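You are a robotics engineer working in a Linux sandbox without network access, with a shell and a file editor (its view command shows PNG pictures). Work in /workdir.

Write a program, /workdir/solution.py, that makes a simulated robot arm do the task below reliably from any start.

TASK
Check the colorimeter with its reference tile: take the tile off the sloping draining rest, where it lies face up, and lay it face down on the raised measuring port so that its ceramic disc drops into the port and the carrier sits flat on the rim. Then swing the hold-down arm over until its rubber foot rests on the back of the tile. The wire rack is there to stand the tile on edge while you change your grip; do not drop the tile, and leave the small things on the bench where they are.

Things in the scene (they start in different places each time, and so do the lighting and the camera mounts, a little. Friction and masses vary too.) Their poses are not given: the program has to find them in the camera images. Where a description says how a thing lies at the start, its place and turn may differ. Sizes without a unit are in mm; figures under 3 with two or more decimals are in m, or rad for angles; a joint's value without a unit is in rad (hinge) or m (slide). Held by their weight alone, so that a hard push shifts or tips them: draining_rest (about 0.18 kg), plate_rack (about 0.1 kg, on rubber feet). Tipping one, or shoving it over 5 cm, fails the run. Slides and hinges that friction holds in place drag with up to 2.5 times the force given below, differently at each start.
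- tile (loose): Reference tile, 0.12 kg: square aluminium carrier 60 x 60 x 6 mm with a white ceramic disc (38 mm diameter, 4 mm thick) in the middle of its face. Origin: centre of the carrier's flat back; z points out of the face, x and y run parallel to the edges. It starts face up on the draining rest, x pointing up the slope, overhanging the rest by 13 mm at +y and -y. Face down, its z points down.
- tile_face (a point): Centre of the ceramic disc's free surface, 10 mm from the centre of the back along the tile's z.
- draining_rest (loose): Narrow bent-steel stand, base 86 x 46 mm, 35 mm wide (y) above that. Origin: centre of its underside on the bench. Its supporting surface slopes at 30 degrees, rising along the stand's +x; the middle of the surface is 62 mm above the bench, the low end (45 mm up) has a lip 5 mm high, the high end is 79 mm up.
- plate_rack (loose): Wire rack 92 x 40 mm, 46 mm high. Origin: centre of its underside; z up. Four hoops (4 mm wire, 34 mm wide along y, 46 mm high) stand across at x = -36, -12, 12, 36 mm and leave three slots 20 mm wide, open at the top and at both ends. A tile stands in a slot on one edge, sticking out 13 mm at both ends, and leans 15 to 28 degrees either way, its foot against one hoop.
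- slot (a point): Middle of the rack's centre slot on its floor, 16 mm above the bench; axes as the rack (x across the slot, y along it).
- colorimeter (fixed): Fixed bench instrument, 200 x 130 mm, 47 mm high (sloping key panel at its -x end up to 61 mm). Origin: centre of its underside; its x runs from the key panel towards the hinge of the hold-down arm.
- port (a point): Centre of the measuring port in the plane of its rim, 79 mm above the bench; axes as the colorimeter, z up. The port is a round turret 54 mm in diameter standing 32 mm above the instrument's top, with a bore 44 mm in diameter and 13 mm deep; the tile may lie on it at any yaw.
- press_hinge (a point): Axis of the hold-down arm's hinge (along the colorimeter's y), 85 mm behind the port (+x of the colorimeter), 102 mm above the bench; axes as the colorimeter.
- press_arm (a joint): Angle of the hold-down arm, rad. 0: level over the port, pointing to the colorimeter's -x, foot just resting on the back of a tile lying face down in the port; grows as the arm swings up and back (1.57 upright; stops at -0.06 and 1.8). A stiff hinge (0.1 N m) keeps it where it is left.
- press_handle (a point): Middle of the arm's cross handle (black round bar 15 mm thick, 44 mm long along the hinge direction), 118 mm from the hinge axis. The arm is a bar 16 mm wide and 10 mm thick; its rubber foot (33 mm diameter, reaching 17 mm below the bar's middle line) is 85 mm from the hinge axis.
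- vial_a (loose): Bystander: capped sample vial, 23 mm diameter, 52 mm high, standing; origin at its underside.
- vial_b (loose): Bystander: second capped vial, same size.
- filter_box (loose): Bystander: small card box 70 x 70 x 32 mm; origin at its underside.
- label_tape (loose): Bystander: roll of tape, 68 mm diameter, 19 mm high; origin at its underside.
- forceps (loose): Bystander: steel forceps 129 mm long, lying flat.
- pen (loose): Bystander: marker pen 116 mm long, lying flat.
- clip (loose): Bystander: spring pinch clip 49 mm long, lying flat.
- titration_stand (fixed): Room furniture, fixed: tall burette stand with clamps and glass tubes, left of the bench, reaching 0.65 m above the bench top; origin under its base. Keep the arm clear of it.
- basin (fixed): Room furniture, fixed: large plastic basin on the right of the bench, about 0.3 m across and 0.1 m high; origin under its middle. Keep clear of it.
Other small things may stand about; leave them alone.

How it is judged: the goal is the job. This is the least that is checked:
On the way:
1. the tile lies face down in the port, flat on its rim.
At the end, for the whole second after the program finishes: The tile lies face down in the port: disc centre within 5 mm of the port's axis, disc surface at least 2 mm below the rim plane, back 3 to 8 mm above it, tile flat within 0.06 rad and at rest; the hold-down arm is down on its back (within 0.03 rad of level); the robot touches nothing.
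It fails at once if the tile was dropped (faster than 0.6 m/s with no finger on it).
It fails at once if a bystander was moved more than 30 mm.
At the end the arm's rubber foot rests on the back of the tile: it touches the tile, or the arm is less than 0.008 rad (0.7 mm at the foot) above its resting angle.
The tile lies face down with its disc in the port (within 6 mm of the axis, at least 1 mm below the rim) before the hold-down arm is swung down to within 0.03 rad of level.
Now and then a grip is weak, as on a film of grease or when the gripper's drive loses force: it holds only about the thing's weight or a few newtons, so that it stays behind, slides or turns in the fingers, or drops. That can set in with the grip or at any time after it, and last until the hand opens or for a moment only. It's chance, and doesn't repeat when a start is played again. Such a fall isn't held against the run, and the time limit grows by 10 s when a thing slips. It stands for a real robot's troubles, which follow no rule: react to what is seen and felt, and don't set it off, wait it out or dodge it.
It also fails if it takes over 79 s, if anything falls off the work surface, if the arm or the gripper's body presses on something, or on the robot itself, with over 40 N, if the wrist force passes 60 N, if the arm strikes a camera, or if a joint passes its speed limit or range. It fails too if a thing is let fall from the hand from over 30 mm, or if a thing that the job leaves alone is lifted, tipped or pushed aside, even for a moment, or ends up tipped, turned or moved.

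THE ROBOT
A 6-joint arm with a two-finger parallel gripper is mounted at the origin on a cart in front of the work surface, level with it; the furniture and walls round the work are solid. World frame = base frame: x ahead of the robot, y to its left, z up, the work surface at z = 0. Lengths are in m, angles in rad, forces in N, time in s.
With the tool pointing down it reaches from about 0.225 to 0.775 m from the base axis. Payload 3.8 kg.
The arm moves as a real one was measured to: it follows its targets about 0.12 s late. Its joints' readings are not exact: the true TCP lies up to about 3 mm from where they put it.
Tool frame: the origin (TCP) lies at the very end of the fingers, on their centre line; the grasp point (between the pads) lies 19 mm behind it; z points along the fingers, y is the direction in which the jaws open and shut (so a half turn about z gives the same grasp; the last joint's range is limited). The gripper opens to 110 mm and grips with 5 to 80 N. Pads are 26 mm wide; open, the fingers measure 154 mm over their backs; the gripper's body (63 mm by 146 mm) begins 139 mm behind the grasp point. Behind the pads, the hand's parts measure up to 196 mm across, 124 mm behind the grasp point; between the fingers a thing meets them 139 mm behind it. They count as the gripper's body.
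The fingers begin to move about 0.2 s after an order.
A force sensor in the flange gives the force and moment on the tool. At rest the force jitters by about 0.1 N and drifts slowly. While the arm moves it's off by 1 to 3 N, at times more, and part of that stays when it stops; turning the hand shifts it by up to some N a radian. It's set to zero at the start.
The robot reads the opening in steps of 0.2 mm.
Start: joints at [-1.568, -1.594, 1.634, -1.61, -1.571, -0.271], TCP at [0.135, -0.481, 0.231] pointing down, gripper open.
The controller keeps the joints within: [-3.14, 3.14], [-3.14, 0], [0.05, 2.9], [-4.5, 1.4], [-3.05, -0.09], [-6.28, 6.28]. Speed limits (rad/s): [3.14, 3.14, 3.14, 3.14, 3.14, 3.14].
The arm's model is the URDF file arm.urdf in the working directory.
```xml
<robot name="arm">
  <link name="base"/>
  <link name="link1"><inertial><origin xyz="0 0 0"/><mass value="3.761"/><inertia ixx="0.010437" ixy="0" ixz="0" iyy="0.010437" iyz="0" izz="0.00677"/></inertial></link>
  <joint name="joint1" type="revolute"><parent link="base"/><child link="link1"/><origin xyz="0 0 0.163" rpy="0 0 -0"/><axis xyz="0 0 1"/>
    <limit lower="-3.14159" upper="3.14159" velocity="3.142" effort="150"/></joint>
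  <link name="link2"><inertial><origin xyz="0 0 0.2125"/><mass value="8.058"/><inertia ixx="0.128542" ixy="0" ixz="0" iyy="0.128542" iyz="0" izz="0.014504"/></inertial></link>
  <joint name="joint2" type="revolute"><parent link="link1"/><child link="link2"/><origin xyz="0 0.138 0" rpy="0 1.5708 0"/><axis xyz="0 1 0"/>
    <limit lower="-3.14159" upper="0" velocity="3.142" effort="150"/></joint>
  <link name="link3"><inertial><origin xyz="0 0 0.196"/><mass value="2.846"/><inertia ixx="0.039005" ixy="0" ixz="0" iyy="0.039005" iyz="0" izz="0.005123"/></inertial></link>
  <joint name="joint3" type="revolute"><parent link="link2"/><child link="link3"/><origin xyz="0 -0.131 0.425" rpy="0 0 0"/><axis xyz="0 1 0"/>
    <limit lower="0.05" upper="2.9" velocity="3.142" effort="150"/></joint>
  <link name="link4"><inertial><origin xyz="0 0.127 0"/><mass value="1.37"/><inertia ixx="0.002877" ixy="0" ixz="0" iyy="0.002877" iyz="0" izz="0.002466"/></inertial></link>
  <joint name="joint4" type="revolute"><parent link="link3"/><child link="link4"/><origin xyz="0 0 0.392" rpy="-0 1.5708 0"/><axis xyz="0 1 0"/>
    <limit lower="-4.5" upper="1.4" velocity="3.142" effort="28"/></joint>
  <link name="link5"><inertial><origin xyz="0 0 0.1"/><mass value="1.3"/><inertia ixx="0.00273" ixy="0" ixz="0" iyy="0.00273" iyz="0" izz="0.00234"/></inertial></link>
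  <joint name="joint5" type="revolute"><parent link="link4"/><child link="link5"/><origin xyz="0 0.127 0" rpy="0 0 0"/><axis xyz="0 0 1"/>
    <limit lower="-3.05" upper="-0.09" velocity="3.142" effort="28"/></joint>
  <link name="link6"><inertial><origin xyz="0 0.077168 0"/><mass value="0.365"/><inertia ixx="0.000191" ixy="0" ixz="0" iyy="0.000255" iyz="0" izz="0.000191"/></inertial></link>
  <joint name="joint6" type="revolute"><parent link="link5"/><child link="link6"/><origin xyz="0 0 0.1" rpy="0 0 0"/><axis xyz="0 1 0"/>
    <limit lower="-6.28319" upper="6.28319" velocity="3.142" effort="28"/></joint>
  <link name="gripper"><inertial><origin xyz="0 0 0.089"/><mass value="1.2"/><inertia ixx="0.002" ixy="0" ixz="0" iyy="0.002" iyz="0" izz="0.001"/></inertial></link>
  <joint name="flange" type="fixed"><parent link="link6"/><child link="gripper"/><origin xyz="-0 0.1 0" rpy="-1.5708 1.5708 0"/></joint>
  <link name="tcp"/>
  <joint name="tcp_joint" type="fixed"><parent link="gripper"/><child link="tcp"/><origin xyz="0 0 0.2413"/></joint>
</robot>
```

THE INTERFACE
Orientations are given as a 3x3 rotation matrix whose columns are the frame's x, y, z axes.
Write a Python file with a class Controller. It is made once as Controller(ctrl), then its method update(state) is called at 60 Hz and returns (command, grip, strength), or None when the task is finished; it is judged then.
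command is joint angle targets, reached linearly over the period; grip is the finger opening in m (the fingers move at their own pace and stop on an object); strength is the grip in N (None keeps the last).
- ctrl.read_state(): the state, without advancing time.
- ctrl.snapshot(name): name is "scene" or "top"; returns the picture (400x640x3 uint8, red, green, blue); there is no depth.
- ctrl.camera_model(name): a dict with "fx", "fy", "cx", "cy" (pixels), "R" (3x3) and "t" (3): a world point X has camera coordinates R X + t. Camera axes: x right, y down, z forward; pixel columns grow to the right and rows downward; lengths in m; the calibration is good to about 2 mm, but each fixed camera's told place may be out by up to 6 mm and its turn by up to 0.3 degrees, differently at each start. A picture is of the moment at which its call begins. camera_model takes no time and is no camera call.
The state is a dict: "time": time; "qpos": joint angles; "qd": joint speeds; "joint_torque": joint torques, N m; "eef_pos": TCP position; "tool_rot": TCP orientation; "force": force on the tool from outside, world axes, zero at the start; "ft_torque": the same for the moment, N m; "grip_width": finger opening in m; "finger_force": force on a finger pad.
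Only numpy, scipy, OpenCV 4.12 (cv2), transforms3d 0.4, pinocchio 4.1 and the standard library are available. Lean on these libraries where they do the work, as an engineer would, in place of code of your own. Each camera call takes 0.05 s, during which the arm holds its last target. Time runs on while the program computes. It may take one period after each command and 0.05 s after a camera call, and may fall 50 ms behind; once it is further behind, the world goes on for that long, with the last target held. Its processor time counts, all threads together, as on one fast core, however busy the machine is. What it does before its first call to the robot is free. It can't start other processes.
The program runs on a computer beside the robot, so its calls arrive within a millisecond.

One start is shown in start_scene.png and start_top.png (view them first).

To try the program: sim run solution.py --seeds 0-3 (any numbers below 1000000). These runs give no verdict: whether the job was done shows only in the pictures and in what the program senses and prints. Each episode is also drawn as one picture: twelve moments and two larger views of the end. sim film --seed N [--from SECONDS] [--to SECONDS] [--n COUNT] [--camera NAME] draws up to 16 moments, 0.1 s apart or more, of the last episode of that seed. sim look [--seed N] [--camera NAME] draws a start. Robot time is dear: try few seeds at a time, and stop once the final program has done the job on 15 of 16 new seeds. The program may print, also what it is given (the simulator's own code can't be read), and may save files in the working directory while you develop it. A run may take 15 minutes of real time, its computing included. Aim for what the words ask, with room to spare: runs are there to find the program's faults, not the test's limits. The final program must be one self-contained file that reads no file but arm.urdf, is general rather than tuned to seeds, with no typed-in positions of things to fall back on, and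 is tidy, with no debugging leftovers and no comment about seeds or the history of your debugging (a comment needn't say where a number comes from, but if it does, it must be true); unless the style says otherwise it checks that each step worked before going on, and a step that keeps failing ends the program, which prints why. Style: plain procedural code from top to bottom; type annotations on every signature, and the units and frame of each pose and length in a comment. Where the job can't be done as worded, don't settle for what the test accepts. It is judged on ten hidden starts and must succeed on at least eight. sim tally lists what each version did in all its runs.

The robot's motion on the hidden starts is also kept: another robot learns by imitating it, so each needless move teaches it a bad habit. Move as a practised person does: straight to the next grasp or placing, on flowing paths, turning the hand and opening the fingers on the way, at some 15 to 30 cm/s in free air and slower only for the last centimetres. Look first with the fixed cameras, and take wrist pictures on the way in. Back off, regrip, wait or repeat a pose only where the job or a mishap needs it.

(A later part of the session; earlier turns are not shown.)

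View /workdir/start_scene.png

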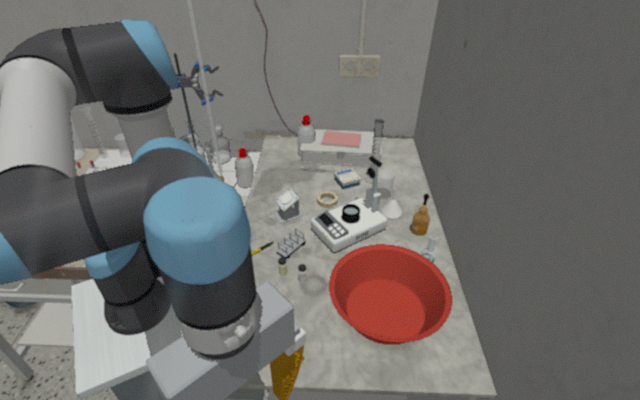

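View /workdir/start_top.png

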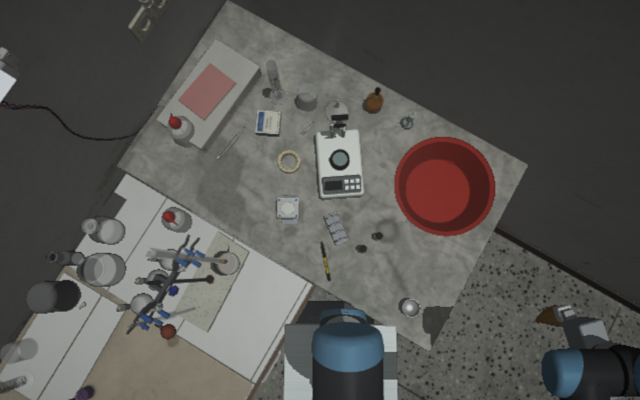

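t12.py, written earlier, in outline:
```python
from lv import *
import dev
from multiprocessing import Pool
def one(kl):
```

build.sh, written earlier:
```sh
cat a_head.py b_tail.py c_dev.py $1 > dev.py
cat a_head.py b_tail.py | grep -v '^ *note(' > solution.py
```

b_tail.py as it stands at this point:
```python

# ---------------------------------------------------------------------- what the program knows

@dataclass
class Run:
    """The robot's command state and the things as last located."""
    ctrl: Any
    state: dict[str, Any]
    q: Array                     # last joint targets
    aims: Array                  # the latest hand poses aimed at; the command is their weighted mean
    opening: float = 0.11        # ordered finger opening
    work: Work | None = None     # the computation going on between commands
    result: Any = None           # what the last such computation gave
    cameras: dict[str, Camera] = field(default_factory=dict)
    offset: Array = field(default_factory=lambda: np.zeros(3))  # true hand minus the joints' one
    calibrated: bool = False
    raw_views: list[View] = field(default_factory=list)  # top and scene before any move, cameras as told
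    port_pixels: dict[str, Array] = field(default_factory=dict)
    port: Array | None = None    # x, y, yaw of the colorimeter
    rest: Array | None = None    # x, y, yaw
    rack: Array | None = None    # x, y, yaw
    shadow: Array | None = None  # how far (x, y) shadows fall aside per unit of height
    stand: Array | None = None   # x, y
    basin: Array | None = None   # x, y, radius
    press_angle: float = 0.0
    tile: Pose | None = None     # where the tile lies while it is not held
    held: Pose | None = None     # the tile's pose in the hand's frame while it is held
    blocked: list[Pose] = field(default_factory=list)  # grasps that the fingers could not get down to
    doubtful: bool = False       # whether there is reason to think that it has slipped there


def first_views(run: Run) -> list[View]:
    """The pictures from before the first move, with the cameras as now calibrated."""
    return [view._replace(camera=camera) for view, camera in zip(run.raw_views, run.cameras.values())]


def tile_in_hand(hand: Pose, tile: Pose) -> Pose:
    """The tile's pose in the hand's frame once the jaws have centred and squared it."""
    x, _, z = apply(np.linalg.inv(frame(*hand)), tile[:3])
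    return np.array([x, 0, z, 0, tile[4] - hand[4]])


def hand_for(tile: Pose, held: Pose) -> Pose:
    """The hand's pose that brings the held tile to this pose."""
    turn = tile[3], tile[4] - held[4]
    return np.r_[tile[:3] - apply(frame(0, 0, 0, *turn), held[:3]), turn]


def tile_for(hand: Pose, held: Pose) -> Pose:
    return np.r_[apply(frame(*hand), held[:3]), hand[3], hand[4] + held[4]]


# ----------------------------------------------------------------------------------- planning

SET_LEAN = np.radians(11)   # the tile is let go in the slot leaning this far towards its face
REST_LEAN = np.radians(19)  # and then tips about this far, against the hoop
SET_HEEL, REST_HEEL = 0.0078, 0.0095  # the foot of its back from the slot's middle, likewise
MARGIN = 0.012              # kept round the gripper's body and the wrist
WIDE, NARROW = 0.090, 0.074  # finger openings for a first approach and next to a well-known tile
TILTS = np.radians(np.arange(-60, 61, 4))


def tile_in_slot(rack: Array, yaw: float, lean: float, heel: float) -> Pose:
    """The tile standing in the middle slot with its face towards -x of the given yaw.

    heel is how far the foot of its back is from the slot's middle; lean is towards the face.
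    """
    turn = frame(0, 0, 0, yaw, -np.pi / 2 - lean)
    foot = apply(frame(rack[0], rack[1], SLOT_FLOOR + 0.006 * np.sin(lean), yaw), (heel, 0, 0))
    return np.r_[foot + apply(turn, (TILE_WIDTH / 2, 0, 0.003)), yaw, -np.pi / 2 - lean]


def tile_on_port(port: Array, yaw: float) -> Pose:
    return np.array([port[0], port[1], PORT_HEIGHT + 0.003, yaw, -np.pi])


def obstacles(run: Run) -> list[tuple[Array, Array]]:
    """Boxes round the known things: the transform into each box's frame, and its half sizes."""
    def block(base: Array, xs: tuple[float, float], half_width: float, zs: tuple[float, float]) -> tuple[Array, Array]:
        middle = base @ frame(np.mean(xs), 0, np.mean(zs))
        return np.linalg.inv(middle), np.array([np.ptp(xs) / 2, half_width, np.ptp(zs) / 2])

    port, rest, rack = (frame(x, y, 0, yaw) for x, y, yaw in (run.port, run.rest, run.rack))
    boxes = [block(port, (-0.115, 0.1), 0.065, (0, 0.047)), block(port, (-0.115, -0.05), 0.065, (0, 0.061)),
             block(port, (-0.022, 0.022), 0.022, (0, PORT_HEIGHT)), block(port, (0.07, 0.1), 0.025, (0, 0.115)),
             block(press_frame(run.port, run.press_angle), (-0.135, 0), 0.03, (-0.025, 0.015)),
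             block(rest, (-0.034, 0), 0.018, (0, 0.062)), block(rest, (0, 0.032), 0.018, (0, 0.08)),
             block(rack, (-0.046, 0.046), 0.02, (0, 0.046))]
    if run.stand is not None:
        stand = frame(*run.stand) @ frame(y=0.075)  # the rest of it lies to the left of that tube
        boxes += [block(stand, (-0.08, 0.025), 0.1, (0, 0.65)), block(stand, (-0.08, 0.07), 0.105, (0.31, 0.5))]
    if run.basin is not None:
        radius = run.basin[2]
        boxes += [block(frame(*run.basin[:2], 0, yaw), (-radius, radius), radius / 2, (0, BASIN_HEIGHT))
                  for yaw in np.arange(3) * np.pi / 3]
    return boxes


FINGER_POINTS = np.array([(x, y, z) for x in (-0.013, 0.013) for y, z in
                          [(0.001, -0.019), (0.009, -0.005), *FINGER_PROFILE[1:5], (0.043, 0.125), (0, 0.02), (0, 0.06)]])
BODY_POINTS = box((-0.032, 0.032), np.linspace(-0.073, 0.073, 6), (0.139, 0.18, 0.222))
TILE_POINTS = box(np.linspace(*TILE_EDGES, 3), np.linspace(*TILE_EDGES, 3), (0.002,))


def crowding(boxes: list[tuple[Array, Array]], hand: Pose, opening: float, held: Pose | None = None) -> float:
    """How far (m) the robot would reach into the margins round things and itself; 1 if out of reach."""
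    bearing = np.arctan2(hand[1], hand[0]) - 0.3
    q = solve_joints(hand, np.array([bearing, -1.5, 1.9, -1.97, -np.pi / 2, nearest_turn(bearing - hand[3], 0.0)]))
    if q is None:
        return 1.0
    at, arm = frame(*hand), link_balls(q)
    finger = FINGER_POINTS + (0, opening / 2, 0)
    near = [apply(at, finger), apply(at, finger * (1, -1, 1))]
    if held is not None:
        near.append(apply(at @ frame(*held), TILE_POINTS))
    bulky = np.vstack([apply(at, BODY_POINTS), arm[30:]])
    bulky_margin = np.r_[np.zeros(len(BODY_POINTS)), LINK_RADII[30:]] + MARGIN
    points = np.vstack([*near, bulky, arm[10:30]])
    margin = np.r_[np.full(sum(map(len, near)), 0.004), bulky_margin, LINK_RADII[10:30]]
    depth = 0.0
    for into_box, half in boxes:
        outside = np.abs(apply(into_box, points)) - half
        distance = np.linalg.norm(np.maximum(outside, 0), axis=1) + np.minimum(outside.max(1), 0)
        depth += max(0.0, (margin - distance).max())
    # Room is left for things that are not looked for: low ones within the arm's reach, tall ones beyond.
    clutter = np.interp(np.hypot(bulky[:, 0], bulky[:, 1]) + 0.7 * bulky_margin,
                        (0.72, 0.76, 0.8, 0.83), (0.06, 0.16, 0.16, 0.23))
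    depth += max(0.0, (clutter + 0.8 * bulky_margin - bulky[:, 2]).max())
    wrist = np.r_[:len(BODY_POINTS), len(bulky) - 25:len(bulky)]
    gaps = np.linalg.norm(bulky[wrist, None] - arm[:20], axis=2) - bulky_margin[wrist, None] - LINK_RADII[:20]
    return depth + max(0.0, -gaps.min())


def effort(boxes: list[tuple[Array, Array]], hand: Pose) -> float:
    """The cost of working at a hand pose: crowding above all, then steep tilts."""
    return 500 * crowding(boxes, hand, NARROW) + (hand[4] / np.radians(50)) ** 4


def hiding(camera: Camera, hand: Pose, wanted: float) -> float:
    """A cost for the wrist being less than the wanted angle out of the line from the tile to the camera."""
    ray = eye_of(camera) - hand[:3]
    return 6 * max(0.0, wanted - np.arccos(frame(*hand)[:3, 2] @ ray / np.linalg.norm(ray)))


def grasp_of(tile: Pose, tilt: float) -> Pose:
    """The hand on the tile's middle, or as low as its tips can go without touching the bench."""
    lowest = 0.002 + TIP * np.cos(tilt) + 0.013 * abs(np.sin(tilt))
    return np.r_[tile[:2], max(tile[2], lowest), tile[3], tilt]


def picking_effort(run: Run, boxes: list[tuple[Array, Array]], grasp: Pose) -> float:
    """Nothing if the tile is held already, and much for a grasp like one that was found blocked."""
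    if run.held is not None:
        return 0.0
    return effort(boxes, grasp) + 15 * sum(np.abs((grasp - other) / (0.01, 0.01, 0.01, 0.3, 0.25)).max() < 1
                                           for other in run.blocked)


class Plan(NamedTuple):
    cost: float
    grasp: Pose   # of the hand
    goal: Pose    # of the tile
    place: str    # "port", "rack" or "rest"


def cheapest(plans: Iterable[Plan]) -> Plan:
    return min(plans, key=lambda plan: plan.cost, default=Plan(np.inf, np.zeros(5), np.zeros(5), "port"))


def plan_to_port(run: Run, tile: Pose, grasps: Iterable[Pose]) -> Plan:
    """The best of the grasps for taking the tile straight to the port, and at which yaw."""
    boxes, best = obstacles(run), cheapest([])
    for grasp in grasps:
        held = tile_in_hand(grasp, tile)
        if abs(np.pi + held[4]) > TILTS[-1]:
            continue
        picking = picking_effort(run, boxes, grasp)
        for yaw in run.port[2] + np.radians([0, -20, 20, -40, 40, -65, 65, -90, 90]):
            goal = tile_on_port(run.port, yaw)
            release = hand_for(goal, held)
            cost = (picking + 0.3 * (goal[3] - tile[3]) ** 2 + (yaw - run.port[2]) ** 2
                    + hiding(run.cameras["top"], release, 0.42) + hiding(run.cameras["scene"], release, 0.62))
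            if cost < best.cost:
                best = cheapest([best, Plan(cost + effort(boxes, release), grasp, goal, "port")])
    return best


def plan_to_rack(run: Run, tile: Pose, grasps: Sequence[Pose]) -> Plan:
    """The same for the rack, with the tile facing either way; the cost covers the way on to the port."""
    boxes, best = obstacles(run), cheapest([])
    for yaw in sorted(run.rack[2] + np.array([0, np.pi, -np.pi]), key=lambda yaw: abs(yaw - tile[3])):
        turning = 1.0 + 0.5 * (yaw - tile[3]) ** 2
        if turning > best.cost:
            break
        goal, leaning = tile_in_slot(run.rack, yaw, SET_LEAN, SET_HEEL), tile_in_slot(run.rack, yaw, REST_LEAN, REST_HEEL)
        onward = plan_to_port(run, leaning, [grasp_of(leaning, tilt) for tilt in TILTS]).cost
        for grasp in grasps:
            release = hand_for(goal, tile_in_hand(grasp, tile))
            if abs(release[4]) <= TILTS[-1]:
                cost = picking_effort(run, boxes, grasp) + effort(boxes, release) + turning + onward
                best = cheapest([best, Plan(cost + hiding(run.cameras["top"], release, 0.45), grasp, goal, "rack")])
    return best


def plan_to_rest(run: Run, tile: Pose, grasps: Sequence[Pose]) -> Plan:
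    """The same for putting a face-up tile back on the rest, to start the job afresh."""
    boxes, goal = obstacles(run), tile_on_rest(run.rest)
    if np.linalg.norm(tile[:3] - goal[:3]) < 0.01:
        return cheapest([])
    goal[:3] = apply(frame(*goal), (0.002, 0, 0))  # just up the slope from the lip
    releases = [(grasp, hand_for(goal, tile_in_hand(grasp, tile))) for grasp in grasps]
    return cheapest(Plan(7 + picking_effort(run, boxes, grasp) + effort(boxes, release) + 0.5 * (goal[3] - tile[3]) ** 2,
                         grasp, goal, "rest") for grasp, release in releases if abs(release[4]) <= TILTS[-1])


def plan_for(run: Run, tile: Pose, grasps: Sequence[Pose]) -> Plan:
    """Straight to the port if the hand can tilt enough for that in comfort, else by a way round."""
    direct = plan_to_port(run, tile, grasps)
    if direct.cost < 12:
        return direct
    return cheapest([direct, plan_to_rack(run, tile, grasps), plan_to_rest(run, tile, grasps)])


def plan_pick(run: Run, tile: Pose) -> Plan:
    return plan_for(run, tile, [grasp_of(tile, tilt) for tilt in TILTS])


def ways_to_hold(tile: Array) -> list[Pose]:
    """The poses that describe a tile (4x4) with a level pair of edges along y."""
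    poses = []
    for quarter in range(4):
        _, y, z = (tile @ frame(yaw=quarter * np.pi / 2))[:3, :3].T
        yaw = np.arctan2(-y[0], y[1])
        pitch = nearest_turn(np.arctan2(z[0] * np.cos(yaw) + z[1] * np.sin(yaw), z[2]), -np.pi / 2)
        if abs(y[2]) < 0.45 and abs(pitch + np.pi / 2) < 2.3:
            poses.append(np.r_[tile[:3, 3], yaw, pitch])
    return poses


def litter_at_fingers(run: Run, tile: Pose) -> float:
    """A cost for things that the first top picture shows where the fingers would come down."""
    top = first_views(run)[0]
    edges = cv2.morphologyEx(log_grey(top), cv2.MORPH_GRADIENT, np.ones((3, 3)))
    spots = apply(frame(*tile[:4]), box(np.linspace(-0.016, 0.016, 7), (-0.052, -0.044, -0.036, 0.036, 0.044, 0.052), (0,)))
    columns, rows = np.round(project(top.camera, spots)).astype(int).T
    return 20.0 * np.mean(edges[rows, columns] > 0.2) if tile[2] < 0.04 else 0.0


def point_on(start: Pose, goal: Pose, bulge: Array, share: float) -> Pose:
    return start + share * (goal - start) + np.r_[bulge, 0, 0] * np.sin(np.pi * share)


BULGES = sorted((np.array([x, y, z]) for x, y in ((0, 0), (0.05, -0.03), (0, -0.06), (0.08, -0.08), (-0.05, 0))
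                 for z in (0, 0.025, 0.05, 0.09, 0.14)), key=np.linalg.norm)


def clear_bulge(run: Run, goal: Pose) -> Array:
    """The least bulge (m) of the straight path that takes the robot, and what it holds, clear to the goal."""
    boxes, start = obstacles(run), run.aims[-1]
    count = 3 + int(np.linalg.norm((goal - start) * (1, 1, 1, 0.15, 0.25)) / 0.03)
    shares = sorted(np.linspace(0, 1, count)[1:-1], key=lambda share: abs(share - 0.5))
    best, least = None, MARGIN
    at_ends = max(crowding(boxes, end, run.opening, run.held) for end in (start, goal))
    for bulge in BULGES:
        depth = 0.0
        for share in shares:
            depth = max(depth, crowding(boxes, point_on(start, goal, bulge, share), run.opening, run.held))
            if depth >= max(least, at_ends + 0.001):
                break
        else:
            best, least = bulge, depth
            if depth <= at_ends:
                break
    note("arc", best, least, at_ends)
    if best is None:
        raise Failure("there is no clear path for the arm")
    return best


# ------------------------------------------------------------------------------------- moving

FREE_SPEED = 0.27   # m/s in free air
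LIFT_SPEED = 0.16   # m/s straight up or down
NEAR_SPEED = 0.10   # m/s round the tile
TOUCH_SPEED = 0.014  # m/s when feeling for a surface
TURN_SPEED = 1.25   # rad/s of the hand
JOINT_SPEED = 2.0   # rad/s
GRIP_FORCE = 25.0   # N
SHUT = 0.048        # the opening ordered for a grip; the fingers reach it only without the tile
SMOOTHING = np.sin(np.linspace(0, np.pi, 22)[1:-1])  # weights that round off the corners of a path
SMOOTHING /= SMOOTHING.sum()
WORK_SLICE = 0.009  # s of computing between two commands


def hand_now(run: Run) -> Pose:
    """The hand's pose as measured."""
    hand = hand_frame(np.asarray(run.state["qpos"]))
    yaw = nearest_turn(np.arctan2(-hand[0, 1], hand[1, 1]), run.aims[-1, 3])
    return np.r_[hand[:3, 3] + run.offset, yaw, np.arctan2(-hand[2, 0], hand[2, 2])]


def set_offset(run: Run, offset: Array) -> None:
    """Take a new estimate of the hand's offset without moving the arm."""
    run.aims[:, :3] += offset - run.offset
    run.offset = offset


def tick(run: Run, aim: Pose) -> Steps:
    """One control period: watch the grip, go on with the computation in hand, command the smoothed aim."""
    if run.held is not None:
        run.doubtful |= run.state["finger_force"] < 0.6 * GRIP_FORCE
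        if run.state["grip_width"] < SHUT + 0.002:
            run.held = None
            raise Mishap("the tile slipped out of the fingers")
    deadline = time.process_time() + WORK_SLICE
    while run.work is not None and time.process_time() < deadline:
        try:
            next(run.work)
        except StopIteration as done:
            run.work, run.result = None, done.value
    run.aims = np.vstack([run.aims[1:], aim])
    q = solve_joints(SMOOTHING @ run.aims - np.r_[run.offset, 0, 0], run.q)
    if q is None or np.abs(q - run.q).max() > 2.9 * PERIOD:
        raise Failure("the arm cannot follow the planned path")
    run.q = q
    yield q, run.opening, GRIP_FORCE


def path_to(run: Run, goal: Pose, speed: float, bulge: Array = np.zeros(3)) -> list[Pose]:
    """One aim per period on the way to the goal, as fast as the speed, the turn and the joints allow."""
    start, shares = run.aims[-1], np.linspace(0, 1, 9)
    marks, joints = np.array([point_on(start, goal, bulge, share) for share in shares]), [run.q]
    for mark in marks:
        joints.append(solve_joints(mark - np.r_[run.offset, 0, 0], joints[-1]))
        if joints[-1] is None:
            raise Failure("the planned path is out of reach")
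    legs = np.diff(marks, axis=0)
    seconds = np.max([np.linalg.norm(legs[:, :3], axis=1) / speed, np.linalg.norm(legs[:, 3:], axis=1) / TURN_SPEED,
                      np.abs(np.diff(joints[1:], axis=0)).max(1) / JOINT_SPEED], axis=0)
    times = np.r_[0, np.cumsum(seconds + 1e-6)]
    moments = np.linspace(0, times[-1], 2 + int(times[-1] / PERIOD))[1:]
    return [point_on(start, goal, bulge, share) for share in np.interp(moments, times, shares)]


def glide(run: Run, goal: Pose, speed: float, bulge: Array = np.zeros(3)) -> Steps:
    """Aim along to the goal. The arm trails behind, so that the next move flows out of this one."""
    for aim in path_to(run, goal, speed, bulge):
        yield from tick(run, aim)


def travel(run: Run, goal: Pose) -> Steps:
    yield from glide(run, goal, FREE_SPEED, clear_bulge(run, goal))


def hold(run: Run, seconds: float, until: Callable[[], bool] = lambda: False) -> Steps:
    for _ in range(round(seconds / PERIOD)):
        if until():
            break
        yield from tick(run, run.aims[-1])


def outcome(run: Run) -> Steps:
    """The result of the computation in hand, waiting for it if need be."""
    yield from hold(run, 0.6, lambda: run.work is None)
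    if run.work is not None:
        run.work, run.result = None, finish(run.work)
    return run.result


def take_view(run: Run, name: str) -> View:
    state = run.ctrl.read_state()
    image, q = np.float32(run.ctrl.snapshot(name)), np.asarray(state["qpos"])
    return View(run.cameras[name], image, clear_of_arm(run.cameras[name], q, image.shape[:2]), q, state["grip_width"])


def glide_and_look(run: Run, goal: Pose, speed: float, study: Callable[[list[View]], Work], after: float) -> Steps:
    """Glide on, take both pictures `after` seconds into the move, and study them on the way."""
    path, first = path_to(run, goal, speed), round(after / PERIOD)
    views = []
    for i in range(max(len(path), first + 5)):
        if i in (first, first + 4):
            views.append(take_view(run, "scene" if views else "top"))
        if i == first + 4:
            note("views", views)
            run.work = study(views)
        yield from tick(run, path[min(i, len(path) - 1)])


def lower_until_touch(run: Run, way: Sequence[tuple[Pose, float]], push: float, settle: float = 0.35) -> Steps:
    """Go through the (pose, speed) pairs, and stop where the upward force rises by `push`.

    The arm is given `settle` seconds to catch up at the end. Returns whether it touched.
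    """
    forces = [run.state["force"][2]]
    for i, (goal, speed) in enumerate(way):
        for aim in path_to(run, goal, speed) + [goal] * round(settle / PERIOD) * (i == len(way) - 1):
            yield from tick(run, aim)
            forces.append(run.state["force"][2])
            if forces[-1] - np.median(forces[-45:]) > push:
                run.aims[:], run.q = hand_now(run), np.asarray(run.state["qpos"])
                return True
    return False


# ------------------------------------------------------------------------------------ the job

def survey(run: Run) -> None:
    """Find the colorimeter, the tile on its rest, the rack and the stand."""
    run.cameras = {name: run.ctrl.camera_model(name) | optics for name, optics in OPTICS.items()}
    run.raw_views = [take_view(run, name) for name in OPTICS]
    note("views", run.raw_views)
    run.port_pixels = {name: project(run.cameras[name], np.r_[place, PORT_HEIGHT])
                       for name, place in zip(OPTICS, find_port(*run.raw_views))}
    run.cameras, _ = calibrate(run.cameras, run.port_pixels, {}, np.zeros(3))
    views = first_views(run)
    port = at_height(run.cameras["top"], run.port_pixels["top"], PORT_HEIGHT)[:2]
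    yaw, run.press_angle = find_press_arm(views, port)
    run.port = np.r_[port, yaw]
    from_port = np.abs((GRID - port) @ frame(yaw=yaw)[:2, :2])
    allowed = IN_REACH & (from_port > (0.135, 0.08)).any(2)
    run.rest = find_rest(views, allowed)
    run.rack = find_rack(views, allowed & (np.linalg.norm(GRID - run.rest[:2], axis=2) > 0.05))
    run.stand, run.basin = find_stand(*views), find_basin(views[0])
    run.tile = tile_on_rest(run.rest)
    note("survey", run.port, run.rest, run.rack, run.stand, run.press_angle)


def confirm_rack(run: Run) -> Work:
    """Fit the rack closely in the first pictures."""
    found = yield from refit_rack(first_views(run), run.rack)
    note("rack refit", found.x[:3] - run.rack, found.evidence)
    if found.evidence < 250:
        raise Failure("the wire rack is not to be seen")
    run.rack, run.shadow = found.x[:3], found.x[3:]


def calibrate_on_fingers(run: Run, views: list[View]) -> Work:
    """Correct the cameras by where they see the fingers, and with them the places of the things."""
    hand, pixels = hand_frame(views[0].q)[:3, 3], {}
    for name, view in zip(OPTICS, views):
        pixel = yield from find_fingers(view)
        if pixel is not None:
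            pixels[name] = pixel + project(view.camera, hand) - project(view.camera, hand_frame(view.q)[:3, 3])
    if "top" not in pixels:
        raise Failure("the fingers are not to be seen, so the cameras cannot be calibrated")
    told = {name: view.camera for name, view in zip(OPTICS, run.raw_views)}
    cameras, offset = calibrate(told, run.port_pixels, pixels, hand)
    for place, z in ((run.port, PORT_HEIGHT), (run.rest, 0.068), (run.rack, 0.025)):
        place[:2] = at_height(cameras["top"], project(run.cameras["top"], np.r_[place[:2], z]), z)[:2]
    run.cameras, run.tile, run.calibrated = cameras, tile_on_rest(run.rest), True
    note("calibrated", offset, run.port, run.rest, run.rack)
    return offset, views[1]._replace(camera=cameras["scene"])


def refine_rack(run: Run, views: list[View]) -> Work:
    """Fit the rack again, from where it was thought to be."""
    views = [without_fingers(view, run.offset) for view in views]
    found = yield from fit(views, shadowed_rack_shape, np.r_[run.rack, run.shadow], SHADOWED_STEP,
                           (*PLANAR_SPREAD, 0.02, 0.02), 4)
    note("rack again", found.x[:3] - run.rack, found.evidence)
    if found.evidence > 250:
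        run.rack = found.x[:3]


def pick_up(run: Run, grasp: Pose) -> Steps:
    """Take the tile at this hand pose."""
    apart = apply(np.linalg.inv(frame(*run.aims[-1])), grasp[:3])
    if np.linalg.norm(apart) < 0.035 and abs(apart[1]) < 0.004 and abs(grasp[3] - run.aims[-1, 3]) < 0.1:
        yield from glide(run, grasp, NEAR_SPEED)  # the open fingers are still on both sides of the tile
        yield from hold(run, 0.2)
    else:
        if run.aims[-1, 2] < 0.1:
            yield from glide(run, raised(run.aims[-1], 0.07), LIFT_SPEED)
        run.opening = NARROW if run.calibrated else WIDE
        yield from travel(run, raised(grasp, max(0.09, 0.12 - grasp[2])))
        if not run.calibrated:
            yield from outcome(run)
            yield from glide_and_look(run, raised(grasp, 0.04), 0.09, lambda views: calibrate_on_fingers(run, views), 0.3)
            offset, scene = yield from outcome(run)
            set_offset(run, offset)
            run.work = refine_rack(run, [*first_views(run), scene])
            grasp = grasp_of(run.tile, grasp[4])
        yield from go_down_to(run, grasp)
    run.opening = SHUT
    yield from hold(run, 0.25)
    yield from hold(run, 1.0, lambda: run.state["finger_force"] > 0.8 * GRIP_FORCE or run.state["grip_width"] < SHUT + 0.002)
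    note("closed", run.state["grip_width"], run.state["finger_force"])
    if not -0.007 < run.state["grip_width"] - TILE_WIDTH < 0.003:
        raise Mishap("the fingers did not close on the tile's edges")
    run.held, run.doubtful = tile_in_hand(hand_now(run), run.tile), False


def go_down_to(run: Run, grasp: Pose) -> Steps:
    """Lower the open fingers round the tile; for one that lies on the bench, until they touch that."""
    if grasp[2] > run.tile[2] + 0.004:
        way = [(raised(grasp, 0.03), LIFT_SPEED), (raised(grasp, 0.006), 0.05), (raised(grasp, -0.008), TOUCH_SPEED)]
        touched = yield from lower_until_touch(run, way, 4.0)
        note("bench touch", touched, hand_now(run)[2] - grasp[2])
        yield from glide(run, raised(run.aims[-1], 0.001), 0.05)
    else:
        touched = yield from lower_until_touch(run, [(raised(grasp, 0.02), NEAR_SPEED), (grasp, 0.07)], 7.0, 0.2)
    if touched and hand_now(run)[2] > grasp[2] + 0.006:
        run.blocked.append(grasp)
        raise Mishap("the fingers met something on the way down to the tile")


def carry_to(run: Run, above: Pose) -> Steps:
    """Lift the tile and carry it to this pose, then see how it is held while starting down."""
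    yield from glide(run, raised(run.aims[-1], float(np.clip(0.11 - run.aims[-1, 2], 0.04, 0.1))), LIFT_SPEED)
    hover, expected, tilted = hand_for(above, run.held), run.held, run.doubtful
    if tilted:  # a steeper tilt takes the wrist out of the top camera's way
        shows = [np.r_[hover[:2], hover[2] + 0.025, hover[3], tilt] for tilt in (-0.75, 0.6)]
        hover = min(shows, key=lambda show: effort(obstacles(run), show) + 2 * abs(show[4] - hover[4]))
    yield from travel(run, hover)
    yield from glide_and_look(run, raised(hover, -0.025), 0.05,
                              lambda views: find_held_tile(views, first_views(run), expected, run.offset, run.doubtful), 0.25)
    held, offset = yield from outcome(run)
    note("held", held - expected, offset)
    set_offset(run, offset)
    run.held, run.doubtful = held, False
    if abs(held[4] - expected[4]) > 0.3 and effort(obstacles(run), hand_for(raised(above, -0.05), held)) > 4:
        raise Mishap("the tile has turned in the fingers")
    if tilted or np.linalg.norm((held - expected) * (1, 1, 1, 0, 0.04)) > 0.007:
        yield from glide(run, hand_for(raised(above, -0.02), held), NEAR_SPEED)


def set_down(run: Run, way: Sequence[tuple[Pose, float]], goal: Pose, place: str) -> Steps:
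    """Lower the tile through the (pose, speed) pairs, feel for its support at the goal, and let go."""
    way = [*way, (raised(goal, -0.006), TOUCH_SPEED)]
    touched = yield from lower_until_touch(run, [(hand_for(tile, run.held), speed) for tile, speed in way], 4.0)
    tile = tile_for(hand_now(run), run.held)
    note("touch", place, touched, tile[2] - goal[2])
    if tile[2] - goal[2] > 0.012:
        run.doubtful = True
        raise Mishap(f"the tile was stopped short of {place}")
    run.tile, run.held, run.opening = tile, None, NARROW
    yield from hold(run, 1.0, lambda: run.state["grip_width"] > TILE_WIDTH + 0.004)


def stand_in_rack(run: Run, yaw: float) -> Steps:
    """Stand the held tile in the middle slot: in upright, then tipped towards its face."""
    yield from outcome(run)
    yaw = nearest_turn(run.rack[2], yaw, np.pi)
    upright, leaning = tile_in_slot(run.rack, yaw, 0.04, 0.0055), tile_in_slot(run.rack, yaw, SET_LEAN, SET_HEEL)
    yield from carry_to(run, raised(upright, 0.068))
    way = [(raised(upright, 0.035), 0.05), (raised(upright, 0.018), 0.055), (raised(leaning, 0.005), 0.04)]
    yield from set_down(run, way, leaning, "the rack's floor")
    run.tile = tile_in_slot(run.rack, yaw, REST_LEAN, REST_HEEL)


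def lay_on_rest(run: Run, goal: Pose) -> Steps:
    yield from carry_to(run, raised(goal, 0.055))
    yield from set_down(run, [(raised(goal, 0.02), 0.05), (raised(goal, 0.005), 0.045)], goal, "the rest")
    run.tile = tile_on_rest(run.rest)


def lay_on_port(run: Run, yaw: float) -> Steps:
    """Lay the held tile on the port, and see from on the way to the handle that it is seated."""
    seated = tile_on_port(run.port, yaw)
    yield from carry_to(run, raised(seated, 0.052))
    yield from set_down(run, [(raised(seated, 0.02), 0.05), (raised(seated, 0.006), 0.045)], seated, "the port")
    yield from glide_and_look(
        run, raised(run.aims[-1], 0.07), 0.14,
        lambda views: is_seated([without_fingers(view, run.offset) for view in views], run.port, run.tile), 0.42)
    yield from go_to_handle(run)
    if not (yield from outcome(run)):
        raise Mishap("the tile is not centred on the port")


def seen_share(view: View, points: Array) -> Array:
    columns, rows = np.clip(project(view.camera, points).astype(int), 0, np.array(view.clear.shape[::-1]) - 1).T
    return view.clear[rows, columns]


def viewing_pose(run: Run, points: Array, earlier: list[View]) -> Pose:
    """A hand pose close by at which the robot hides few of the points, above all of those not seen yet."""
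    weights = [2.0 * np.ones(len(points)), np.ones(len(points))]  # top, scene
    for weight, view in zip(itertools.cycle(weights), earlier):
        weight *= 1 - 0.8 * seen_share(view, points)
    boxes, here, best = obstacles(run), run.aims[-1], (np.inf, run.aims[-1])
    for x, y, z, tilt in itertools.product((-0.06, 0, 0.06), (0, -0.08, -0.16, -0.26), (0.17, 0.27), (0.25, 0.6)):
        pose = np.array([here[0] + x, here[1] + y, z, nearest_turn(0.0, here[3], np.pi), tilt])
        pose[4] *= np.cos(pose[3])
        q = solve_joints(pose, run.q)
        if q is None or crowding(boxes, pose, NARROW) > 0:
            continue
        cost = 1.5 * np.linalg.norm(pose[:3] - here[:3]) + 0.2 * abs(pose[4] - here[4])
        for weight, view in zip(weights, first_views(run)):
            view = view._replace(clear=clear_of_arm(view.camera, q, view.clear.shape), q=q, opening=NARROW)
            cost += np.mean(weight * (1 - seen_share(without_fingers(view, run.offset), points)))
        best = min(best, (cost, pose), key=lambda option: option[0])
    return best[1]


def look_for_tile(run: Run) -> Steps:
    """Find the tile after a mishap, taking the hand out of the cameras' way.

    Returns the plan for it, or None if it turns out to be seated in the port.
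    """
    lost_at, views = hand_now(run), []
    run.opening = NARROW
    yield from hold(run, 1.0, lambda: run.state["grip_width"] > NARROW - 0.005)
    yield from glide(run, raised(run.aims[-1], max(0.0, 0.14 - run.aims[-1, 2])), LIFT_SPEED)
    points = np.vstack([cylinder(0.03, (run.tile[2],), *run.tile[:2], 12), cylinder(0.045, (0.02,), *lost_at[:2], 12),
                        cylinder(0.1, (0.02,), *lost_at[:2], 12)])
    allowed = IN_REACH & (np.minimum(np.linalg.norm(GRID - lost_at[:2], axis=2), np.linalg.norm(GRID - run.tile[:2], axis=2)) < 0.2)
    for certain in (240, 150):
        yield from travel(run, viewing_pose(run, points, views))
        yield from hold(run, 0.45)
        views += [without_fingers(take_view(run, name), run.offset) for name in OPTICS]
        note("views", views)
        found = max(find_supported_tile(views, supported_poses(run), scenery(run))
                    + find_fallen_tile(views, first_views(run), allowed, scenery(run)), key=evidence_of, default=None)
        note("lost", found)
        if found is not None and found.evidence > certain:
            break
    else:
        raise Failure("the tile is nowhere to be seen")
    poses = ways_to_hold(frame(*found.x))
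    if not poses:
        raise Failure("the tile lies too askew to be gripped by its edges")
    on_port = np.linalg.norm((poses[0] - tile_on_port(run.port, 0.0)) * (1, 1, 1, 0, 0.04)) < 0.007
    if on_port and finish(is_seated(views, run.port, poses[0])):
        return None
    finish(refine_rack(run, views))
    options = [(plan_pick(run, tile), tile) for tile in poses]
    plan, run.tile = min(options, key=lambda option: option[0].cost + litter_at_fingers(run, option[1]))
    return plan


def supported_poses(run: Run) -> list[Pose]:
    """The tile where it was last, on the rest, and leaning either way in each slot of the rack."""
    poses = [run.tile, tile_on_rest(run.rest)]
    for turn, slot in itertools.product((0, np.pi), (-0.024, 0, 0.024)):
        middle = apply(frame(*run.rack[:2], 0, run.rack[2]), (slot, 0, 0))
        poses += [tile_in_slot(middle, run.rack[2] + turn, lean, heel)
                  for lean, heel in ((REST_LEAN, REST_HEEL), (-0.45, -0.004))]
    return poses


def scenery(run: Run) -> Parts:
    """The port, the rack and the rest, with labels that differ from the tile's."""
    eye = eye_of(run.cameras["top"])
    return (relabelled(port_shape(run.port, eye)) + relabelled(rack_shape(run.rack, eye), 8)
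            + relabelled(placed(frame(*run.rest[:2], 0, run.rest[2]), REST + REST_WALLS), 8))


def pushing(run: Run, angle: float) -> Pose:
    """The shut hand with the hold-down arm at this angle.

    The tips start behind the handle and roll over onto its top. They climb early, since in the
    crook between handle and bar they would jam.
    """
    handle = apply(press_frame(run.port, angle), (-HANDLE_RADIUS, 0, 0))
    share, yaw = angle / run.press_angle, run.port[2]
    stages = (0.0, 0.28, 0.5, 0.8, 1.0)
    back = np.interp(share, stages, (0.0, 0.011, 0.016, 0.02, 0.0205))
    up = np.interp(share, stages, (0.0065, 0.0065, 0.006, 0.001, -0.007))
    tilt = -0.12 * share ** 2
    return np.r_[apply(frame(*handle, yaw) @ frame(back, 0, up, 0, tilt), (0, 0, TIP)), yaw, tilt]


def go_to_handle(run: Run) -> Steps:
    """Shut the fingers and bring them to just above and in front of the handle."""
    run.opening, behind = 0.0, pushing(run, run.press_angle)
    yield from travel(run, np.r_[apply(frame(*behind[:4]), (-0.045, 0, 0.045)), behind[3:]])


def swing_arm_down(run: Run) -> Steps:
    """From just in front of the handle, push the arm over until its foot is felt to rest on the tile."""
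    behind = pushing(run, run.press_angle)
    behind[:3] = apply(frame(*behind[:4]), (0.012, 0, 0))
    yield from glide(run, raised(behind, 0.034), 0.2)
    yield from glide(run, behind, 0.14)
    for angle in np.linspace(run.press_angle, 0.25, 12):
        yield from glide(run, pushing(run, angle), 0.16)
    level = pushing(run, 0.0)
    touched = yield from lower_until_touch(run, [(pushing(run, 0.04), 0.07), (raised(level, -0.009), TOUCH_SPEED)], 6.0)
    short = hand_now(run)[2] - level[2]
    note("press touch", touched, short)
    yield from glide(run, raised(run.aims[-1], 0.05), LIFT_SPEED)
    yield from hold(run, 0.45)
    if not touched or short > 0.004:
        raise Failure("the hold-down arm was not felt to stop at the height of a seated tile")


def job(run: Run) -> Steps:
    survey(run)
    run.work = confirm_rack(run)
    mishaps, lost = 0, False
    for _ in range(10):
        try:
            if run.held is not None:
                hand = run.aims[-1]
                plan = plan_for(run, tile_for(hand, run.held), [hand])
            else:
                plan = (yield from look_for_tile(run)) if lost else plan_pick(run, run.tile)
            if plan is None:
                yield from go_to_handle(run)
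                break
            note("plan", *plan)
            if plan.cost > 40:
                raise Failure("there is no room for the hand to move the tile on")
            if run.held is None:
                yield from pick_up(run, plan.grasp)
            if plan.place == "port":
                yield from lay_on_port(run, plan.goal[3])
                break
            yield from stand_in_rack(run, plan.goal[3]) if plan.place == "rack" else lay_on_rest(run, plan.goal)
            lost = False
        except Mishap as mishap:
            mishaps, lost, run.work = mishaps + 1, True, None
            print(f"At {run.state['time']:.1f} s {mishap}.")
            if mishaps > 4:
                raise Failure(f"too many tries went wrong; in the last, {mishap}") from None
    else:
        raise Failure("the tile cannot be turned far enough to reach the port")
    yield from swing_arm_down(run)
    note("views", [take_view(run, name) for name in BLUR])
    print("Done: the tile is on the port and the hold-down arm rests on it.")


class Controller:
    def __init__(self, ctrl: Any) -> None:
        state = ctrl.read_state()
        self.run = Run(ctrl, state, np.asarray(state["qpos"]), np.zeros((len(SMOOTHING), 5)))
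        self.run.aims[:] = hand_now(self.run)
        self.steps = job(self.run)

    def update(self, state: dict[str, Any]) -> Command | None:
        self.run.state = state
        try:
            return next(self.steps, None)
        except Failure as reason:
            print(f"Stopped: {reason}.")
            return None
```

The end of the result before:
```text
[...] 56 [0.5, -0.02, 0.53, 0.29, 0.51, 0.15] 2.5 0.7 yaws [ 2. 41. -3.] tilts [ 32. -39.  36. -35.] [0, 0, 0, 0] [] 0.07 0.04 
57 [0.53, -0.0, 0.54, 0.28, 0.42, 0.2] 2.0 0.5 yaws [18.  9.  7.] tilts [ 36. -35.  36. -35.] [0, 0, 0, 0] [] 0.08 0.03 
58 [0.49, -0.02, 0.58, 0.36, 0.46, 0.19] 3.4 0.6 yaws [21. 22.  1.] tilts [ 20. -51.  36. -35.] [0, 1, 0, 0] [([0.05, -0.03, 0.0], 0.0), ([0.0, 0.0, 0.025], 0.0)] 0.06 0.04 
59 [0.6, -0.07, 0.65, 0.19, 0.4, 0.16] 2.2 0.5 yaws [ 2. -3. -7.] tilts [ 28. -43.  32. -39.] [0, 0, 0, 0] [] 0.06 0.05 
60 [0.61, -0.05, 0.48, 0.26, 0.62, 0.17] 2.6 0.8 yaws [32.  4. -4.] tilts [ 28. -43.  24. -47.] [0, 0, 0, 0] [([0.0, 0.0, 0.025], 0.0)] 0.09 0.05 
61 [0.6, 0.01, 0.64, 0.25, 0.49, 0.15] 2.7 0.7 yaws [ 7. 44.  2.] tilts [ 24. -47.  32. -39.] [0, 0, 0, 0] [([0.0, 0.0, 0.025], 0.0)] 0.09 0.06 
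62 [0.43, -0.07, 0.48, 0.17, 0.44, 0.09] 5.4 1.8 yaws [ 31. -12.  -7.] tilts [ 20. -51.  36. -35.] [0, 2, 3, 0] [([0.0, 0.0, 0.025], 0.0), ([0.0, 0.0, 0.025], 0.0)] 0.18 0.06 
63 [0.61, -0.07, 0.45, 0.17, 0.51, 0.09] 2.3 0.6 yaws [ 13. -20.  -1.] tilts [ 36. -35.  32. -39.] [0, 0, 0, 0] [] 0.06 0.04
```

```bash
cd /workdir && cat > t13.py <<'E'
from t12 import *
LY=pickle.load(open('layouts.pkl','rb'))
names='body panel turret hinge press rest1 rest2 rack stand prongs b b b'.split()
for k in map(int,sys.argv[1:]):
    p,t,rk,stand,basin,pa=LY[k]
    r=Run(None,{},None,np.zeros((20,5))); r.cameras=cams; r.port,r.rest,r.rack,r.stand,r.basin,r.press_angle=p,t,rk,stand,basin,pa; B=obstacles(r)
    def why(h):
        c0=crowding([],h,NARROW); return {n:round(v*1e3) for n,v in [('env',c0)]+[(n,crowding([b],h,NARROW)-c0) for n,b in zip(names,B)] if v>.0005}
    tile=tile_on_rest(t); p1=plan_pick(r,tile); rel=hand_for(p1.goal,tile_in_hand(p1.grasp,tile)); t2=tile_in_slot(rk,p1.goal[3],REST_LEAN,REST_HEEL); p2=plan_pick(r,t2)
    print(k,np.r_[p,t,rk].round(2),round(pa,2),p1.cost,p1.place,p2.cost,p2.place)
    for h in(p1.grasp,rel,p2.grasp,hand_for(p2.goal,tile_in_hand(p2.grasp,t2))): print('  ',np.degrees(h[3:]).round(),why(h))
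    print('   pick',[(d,why(grasp_of(tile,np.radians(d)))) for d in range(16,60,8)])
    for yaw in(rk[2],rk[2]+np.pi): print('   rack',[(d,why(grasp_of(tile_in_slot(rk,yaw,SET_LEAN,SET_HEEL),np.radians(d)))) for d in range(-52,53,13)])
E
OMP_NUM_THREADS=1 python t13.py 29 4 6 13 33 26
```

```text
29 [ 0.45  0.04 -0.11  0.6   0.27  0.84  0.63  0.01 -0.23] 1.54 12.884171316865924 rack 0.5419435953618179 port
   [48. 20.] {}
   [-13. -51.] {'press': 19}
   [-13.  32.] {}
   [ -7. -39.] {}
   pick [(16, {}), (24, {}), (32, {'env': 4, 'stand': 1, 'prongs': 6}), (40, {'env': 45, 'stand': 20, 'prongs': 25}), (48, {'env': 1000}), (56, {'env': 1000})]
   rack [(-52, {'press': 21}), (-39, {'press': 34}), (-26, {'press': 37}), (-13, {'press': 7}), (0, {}), (13, {}), (26, {}), (39, {'env': 36}), (52, {'env': 1000})]
   rack [(-52, {'env': 1000}), (-39, {'env': 36}), (-26, {}), (-13, {}), (0, {}), (13, {'press': 6}), (26, {'press': 37}), (39, {'press': 36}), (52, {'press': 20})]
4 [ 0.53  0.01 -0.03  0.63  0.27 -0.21  0.53  0.17 -0.34] 1.75 10.031558183847803 rack 0.5672814218350843 port
   [-12.  20.] {}
   [-19. -51.] {'stand': 15}
   [-19.  32.] {}
   [ -1. -39.] {}
   pick [(16, {}), (24, {'env': 6}), (32, {'env': 47}), (40, {'env': 87}), (48, {'env': 1000}), (56, {'env': 1000})]
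   rack [(-52, {'stand': 16}), (-39, {'prongs': 3}), (-26, {}), (-13, {}), (0, {}), (13, {}), (26, {}), (39, {}), (52, {'env': 14})]
   rack [(-52, {'env': 14}), (-39, {}), (-26, {}), (-13, {}), (0, {}), (13, {}), (26, {}), (39, {'prongs': 2}), (52, {'stand': 15})]
6 [ 0.61  0.07  0.13  0.5   0.36  0.04  0.46  0.2  -0.2 ] 1.48 7.34673915083678 rack 0.5707937640912143 port
   [ 2. 36.] {}
   [-12. -35.] {'stand': 10}
   [-12.  32.] {}
   [  7. -39.] {}
   pick [(16, {}), (24, {}), (32, {}), (40, {'env': 19}), (48, {'env': 36, 'prongs': 3}), (56, {'env': 77, 'stand': 5, 'prongs': 10})]
   rack [(-52, {'stand': 19}), (-39, {'stand': 13}), (-26, {'stand': 4}), (-13, {}), (0, {}), (13, {}), (26, {}), (39, {}), (52, {'press': 16})]
   rack [(-52, {'press': 16}), (-39, {}), (-26, {}), (-13, {}), (0, {}), (13, {}), (26, {'stand': 3}), (39, {'stand': 12}), (52, {'stand': 18})]
13 [ 0.6  -0.07 -0.01  0.64  0.25 -0.28  0.56  0.17 -0.33] 1.61 6.558805525221909 rack 0.5686584918167986 port
   [-16.  20.] {}
   [-19. -51.] {'stand': 8}
   [-19.  32.] {}
   [ -1. -39.] {}
   pick [(16, {}), (24, {'env': 16}), (32, {'env': 57}), (40, {'env': 89}), (48, {'env': 1000}), (56, {'env': 1000})]
   rack [(-52, {'stand': 9}), (-39, {}), (-26, {}), (-13, {}), (0, {}), (13, {}), (26, {}), (39, {}), (52, {'env': 38})]
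   rack [(-52, {'env': 41}), (-39, {}), (-26, {}), (-13, {}), (0, {}), (13, {}), (26, {}), (39, {}), (52, {'stand': 8})]
33 [ 0.55 -0.03  0.02  0.66  0.19 -0.46  0.41  0.09 -0.2 ] 1.57 18.28286572170015 rack 3.1535375120851077 port
   [-27.  20.] {}
   [-191.  -51.] {'panel': 2, 'press': 16}
   [-191.   32.] {}
   [-39. -39.] {}
   pick [(16, {}), (24, {'env': 13}), (32, {'env': 52}), (40, {'env': 89}), (48, {'env': 1000}), (56, {'env': 1000})]
   rack [(-52, {'env': 1000}), (-39, {}), (-26, {}), (-13, {}), (0, {}), (13, {}), (26, {}), (39, {}), (52, {'press': 17})]
   rack [(-52, {'panel': 2, 'press': 17}), (-39, {}), (-26, {}), (-13, {}), (0, {}), (13, {}), (26, {}), (39, {}), (52, {'env': 1000})]
26 [ 0.57 -0.06 -0.08  0.54  0.24 -0.17  0.46  0.07 -0.05] 1.71 9.007735011028164 rack 5.589534065352259 port
   [-10.  28.] {}
   [ -3. -43.] {'panel': 4}
   [-3. 16.] {'body': 1, 'panel': 8}
   [ -5. -55.] {}
   pick [(16, {}), (24, {}), (32, {}), (40, {}), (48, {'env': 8}), (56, {'env': 51})]
   rack [(-52, {'env': 1000}), (-39, {'panel': 4}), (-26, {'panel': 5}), (-13, {'panel': 7}), (0, {'panel': 8}), (13, {'panel': 8}), (26, {'body': 3, 'panel': 8}), (39, {'body': 6, 'panel': 8}), (52, {'body': 8, 'panel': 8})]
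   rack [(-52, {'body': 8, 'panel': 8}), (-39, {'body': 6, 'panel': 7}), (-26, {'body': 3, 'panel': 7}), (-13, {'panel': 8}), (0, {'panel': 8}), (13, {'panel': 7}), (26, {'panel': 5}), (39, {'panel': 4}), (52, {'env': 1000})]
```

```bash
cd /workdir && cat > ed3.py <<'E'
b=open('b_tail.py').read()
def rep(s,o,n):
    assert s.count(o)==1,(s.count(o),o); return s.replace(o,n)
b=rep(b,"    depth += max(0.0, (clutter + 0.8","    depth += 0.4 * max(0.0, (clutter + 0.8")
b=rep(b,'''    return 500 * crowding(boxes, hand, NARROW) + (hand[4] / np.radians(50)) ** 4''','''    depth = crowding(boxes, hand, NARROW) / MARGIN
    return 3 * depth + 4 * depth ** 2 + (hand[4] / np.radians(50)) ** 4''')
open('b_tail.py','w').write(b)
E
python ed3.py; sh build.sh; export OMP_NUM_THREADS=1; python t12.py | grep -v '\[0, 0, 0, 0\]'; python t12.py | awk '{ if ($8>3.5) print }' | grep '\[0, 0, 0, 0\]'; python t13.py 29 33 | grep -v -e pick -e '   rack'
```

```text
4 [0.53, 0.01, 0.63, 0.27, 0.53, 0.17] 10.0 2.9 yaws [-12. 161.  -1.] tilts [ 24. -47.  32. -39.] [2, 0, 0, 0] [] 0.21 0.04 
6 [0.61, 0.07, 0.5, 0.36, 0.46, 0.2] 7.8 0.6 yaws [  2. -12.   7.] tilts [ 36. -35.  32. -39.] [0, 10, 0, 0] [([0.0, -0.06, 0.0], 0.003), ([0.0, 0.0, 0.025], 0.0)] 0.17 0.03 
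7 [0.55, 0.02, 0.47, 0.24, 0.49, 0.16] 4.6 3.1 yaws [24. 27.  2.] tilts [ 32. -39.  12. -59.] [0, 0, 3, 0] [([0.0, 0.0, 0.025], 0.0)] 0.05 0.02 
13 [0.6, -0.07, 0.64, 0.25, 0.56, 0.17] 6.1 0.6 yaws [-16. -19.  -1.] tilts [ 24. -47.  32. -39.] [6, 3, 0, 0] [([0.0, 0.0, 0.025], 0.0)] 0.28 0.03 
26 [0.57, -0.06, 0.54, 0.24, 0.46, 0.07] 8.3 5.4 yaws [-10.  -3.  -5.] tilts [ 28. -43.  16. -55.] [0, 4, 8, 0] [([0.0, 0.0, 0.025], 0.0)] 0.17 0.04 
29 [0.45, 0.04, -0.11, 0.6, 0.27, 0.84, 0.63, 0.01, -0.23] there is no clear path for the arm 3
30 [0.6, -0.05, 0.48, 0.28, 0.52, 0.19] 3.3 1.7 yaws [ 9. 35.  2.] tilts [ 32. -39.  20. -51.] [0, 0, 2, 0] [([0.0, 0.0, 0.025], 0.0)] 0.06 0.03 
33 [0.55, -0.03, 0.66, 0.19, 0.41, 0.09] 15.8 3.2 yaws [ -27. -191.  -39.] tilts [ 24. -47.  32. -39.] [5, 9, 0, 0] [([0.0, 0.0, 0.025], 0.0)] 0.17 0.04 
35 [0.47, -0.04, 0.59, 0.26, 0.42, 0.15] 3.5 0.5 yaws [19. 14.  1.] tilts [ 32. -39.  36. -35.] [2, 3, 0, 0] [([0.0, 0.0, 0.025], 0.0)] 0.09 0.06 
42 [0.46, -0.04, 0.45, 0.33, 0.46, 0.17] 4.2 0.6 yaws [57.  8. 11.] tilts [ 32. -39.  36. -35.] [4, 0, 0, 0] [([0.05, -0.03, 0.0], 0.004), ([0.05, -0.03, 0.0], 0.005)] 0.14 0.07 
49 [0.6, -0.06, 0.52, 0.18, 0.47, 0.05] 5.7 2.8 yaws [ 4. 15. -1.] tilts [ 28. -43.  16. -55.] [0, 4, 4, 0] [([0.0, 0.0, 0.025], 0.0)] 0.12 0.06 
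51 [0.58, -0.06, 0.54, 0.36, 0.41, 0.1] 7.6 0.6 yaws [9. 2. 4.] tilts [ 36. -35.  32. -39.] [10, 0, 0, 0] [] 0.28 0.05 
58 [0.49, -0.02, 0.58, 0.36, 0.46, 0.19] 3.1 0.6 yaws [21. 22.  1.] tilts [ 20. -51.  36. -35.] [0, 1, 0, 0] [([0.05, -0.03, 0.0], 0.0), ([0.0, 0.0, 0.025], 0.0)] 0.08 0.04 
60 [0.61, -0.05, 0.48, 0.26, 0.62, 0.17] 2.6 0.8 yaws [32.  4. -4.] tilts [ 28. -43.  28. -43.] [0, 0, 1, 0] [([0.0, 0.0, 0.025], 0.0)] 0.10 0.06 
62 [0.43, -0.07, 0.48, 0.17, 0.44, 0.09] 4.5 1.4 yaws [ 31. -12.  -7.] tilts [ 20. -51.  36. -35.] [0, 2, 3, 0] [([0.0, 0.0, 0.025], 0.0), ([0.0, 0.0, 0.025], 0.0)] 0.19 0.07 
2 [0.55, 0.04, 0.52, 0.3, 0.51, 0.19] 7.2 3.1 yaws [ 22. 152.   4.] tilts [ 40. -31.  20. -51.] [0, 0, 0, 0] [([0.05, -0.03, 0.0], 0.0), ([0.0, 0.0, 0.025], 0.0)] 0.10 0.03 
19 [0.5, -0.01, 0.47, 0.24, 0.6, 0.24] 4.3 1.1 yaws [-15.  -7.   4.] tilts [ 48. -23.  20. -51.] [0, 0, 0, 0] [([0.0, 0.0, 0.025], 0.0)] 0.06 0.03 
27 [0.49, 0.04, 0.62, 0.2, 0.47, 0.21] 9.1 3.2 yaws [  4. 171.  13.] tilts [ 28. -43.  24. -47.] [0, 0, 0, 0] [([-0.05, 0.0, 0.14], 0.006), ([0.0, -0.06, 0.0], 0.006), ([0.0, 0.0, 0.025], 0.0)] 0.22 0.03 
29 [ 0.45  0.04 -0.11  0.6   0.27  0.84  0.63  0.01 -0.23] 1.54 18.42318790173842 rack 0.5419435953618179 port
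   [48. 20.] {}
   [-13. -51.] {'press': 19}
   [-13.  32.] {}
   [ -7. -39.] {}
33 [ 0.55 -0.03  0.02  0.66  0.19 -0.46  0.41  0.09 -0.2 ] 1.57 15.84635364418904 rack 3.1535375120851077 port
   [-27.  24.] {'env': 5}
   [-191.  -47.] {'press': 9}
   [-191.   32.] {}
   [-39. -39.] {}
```

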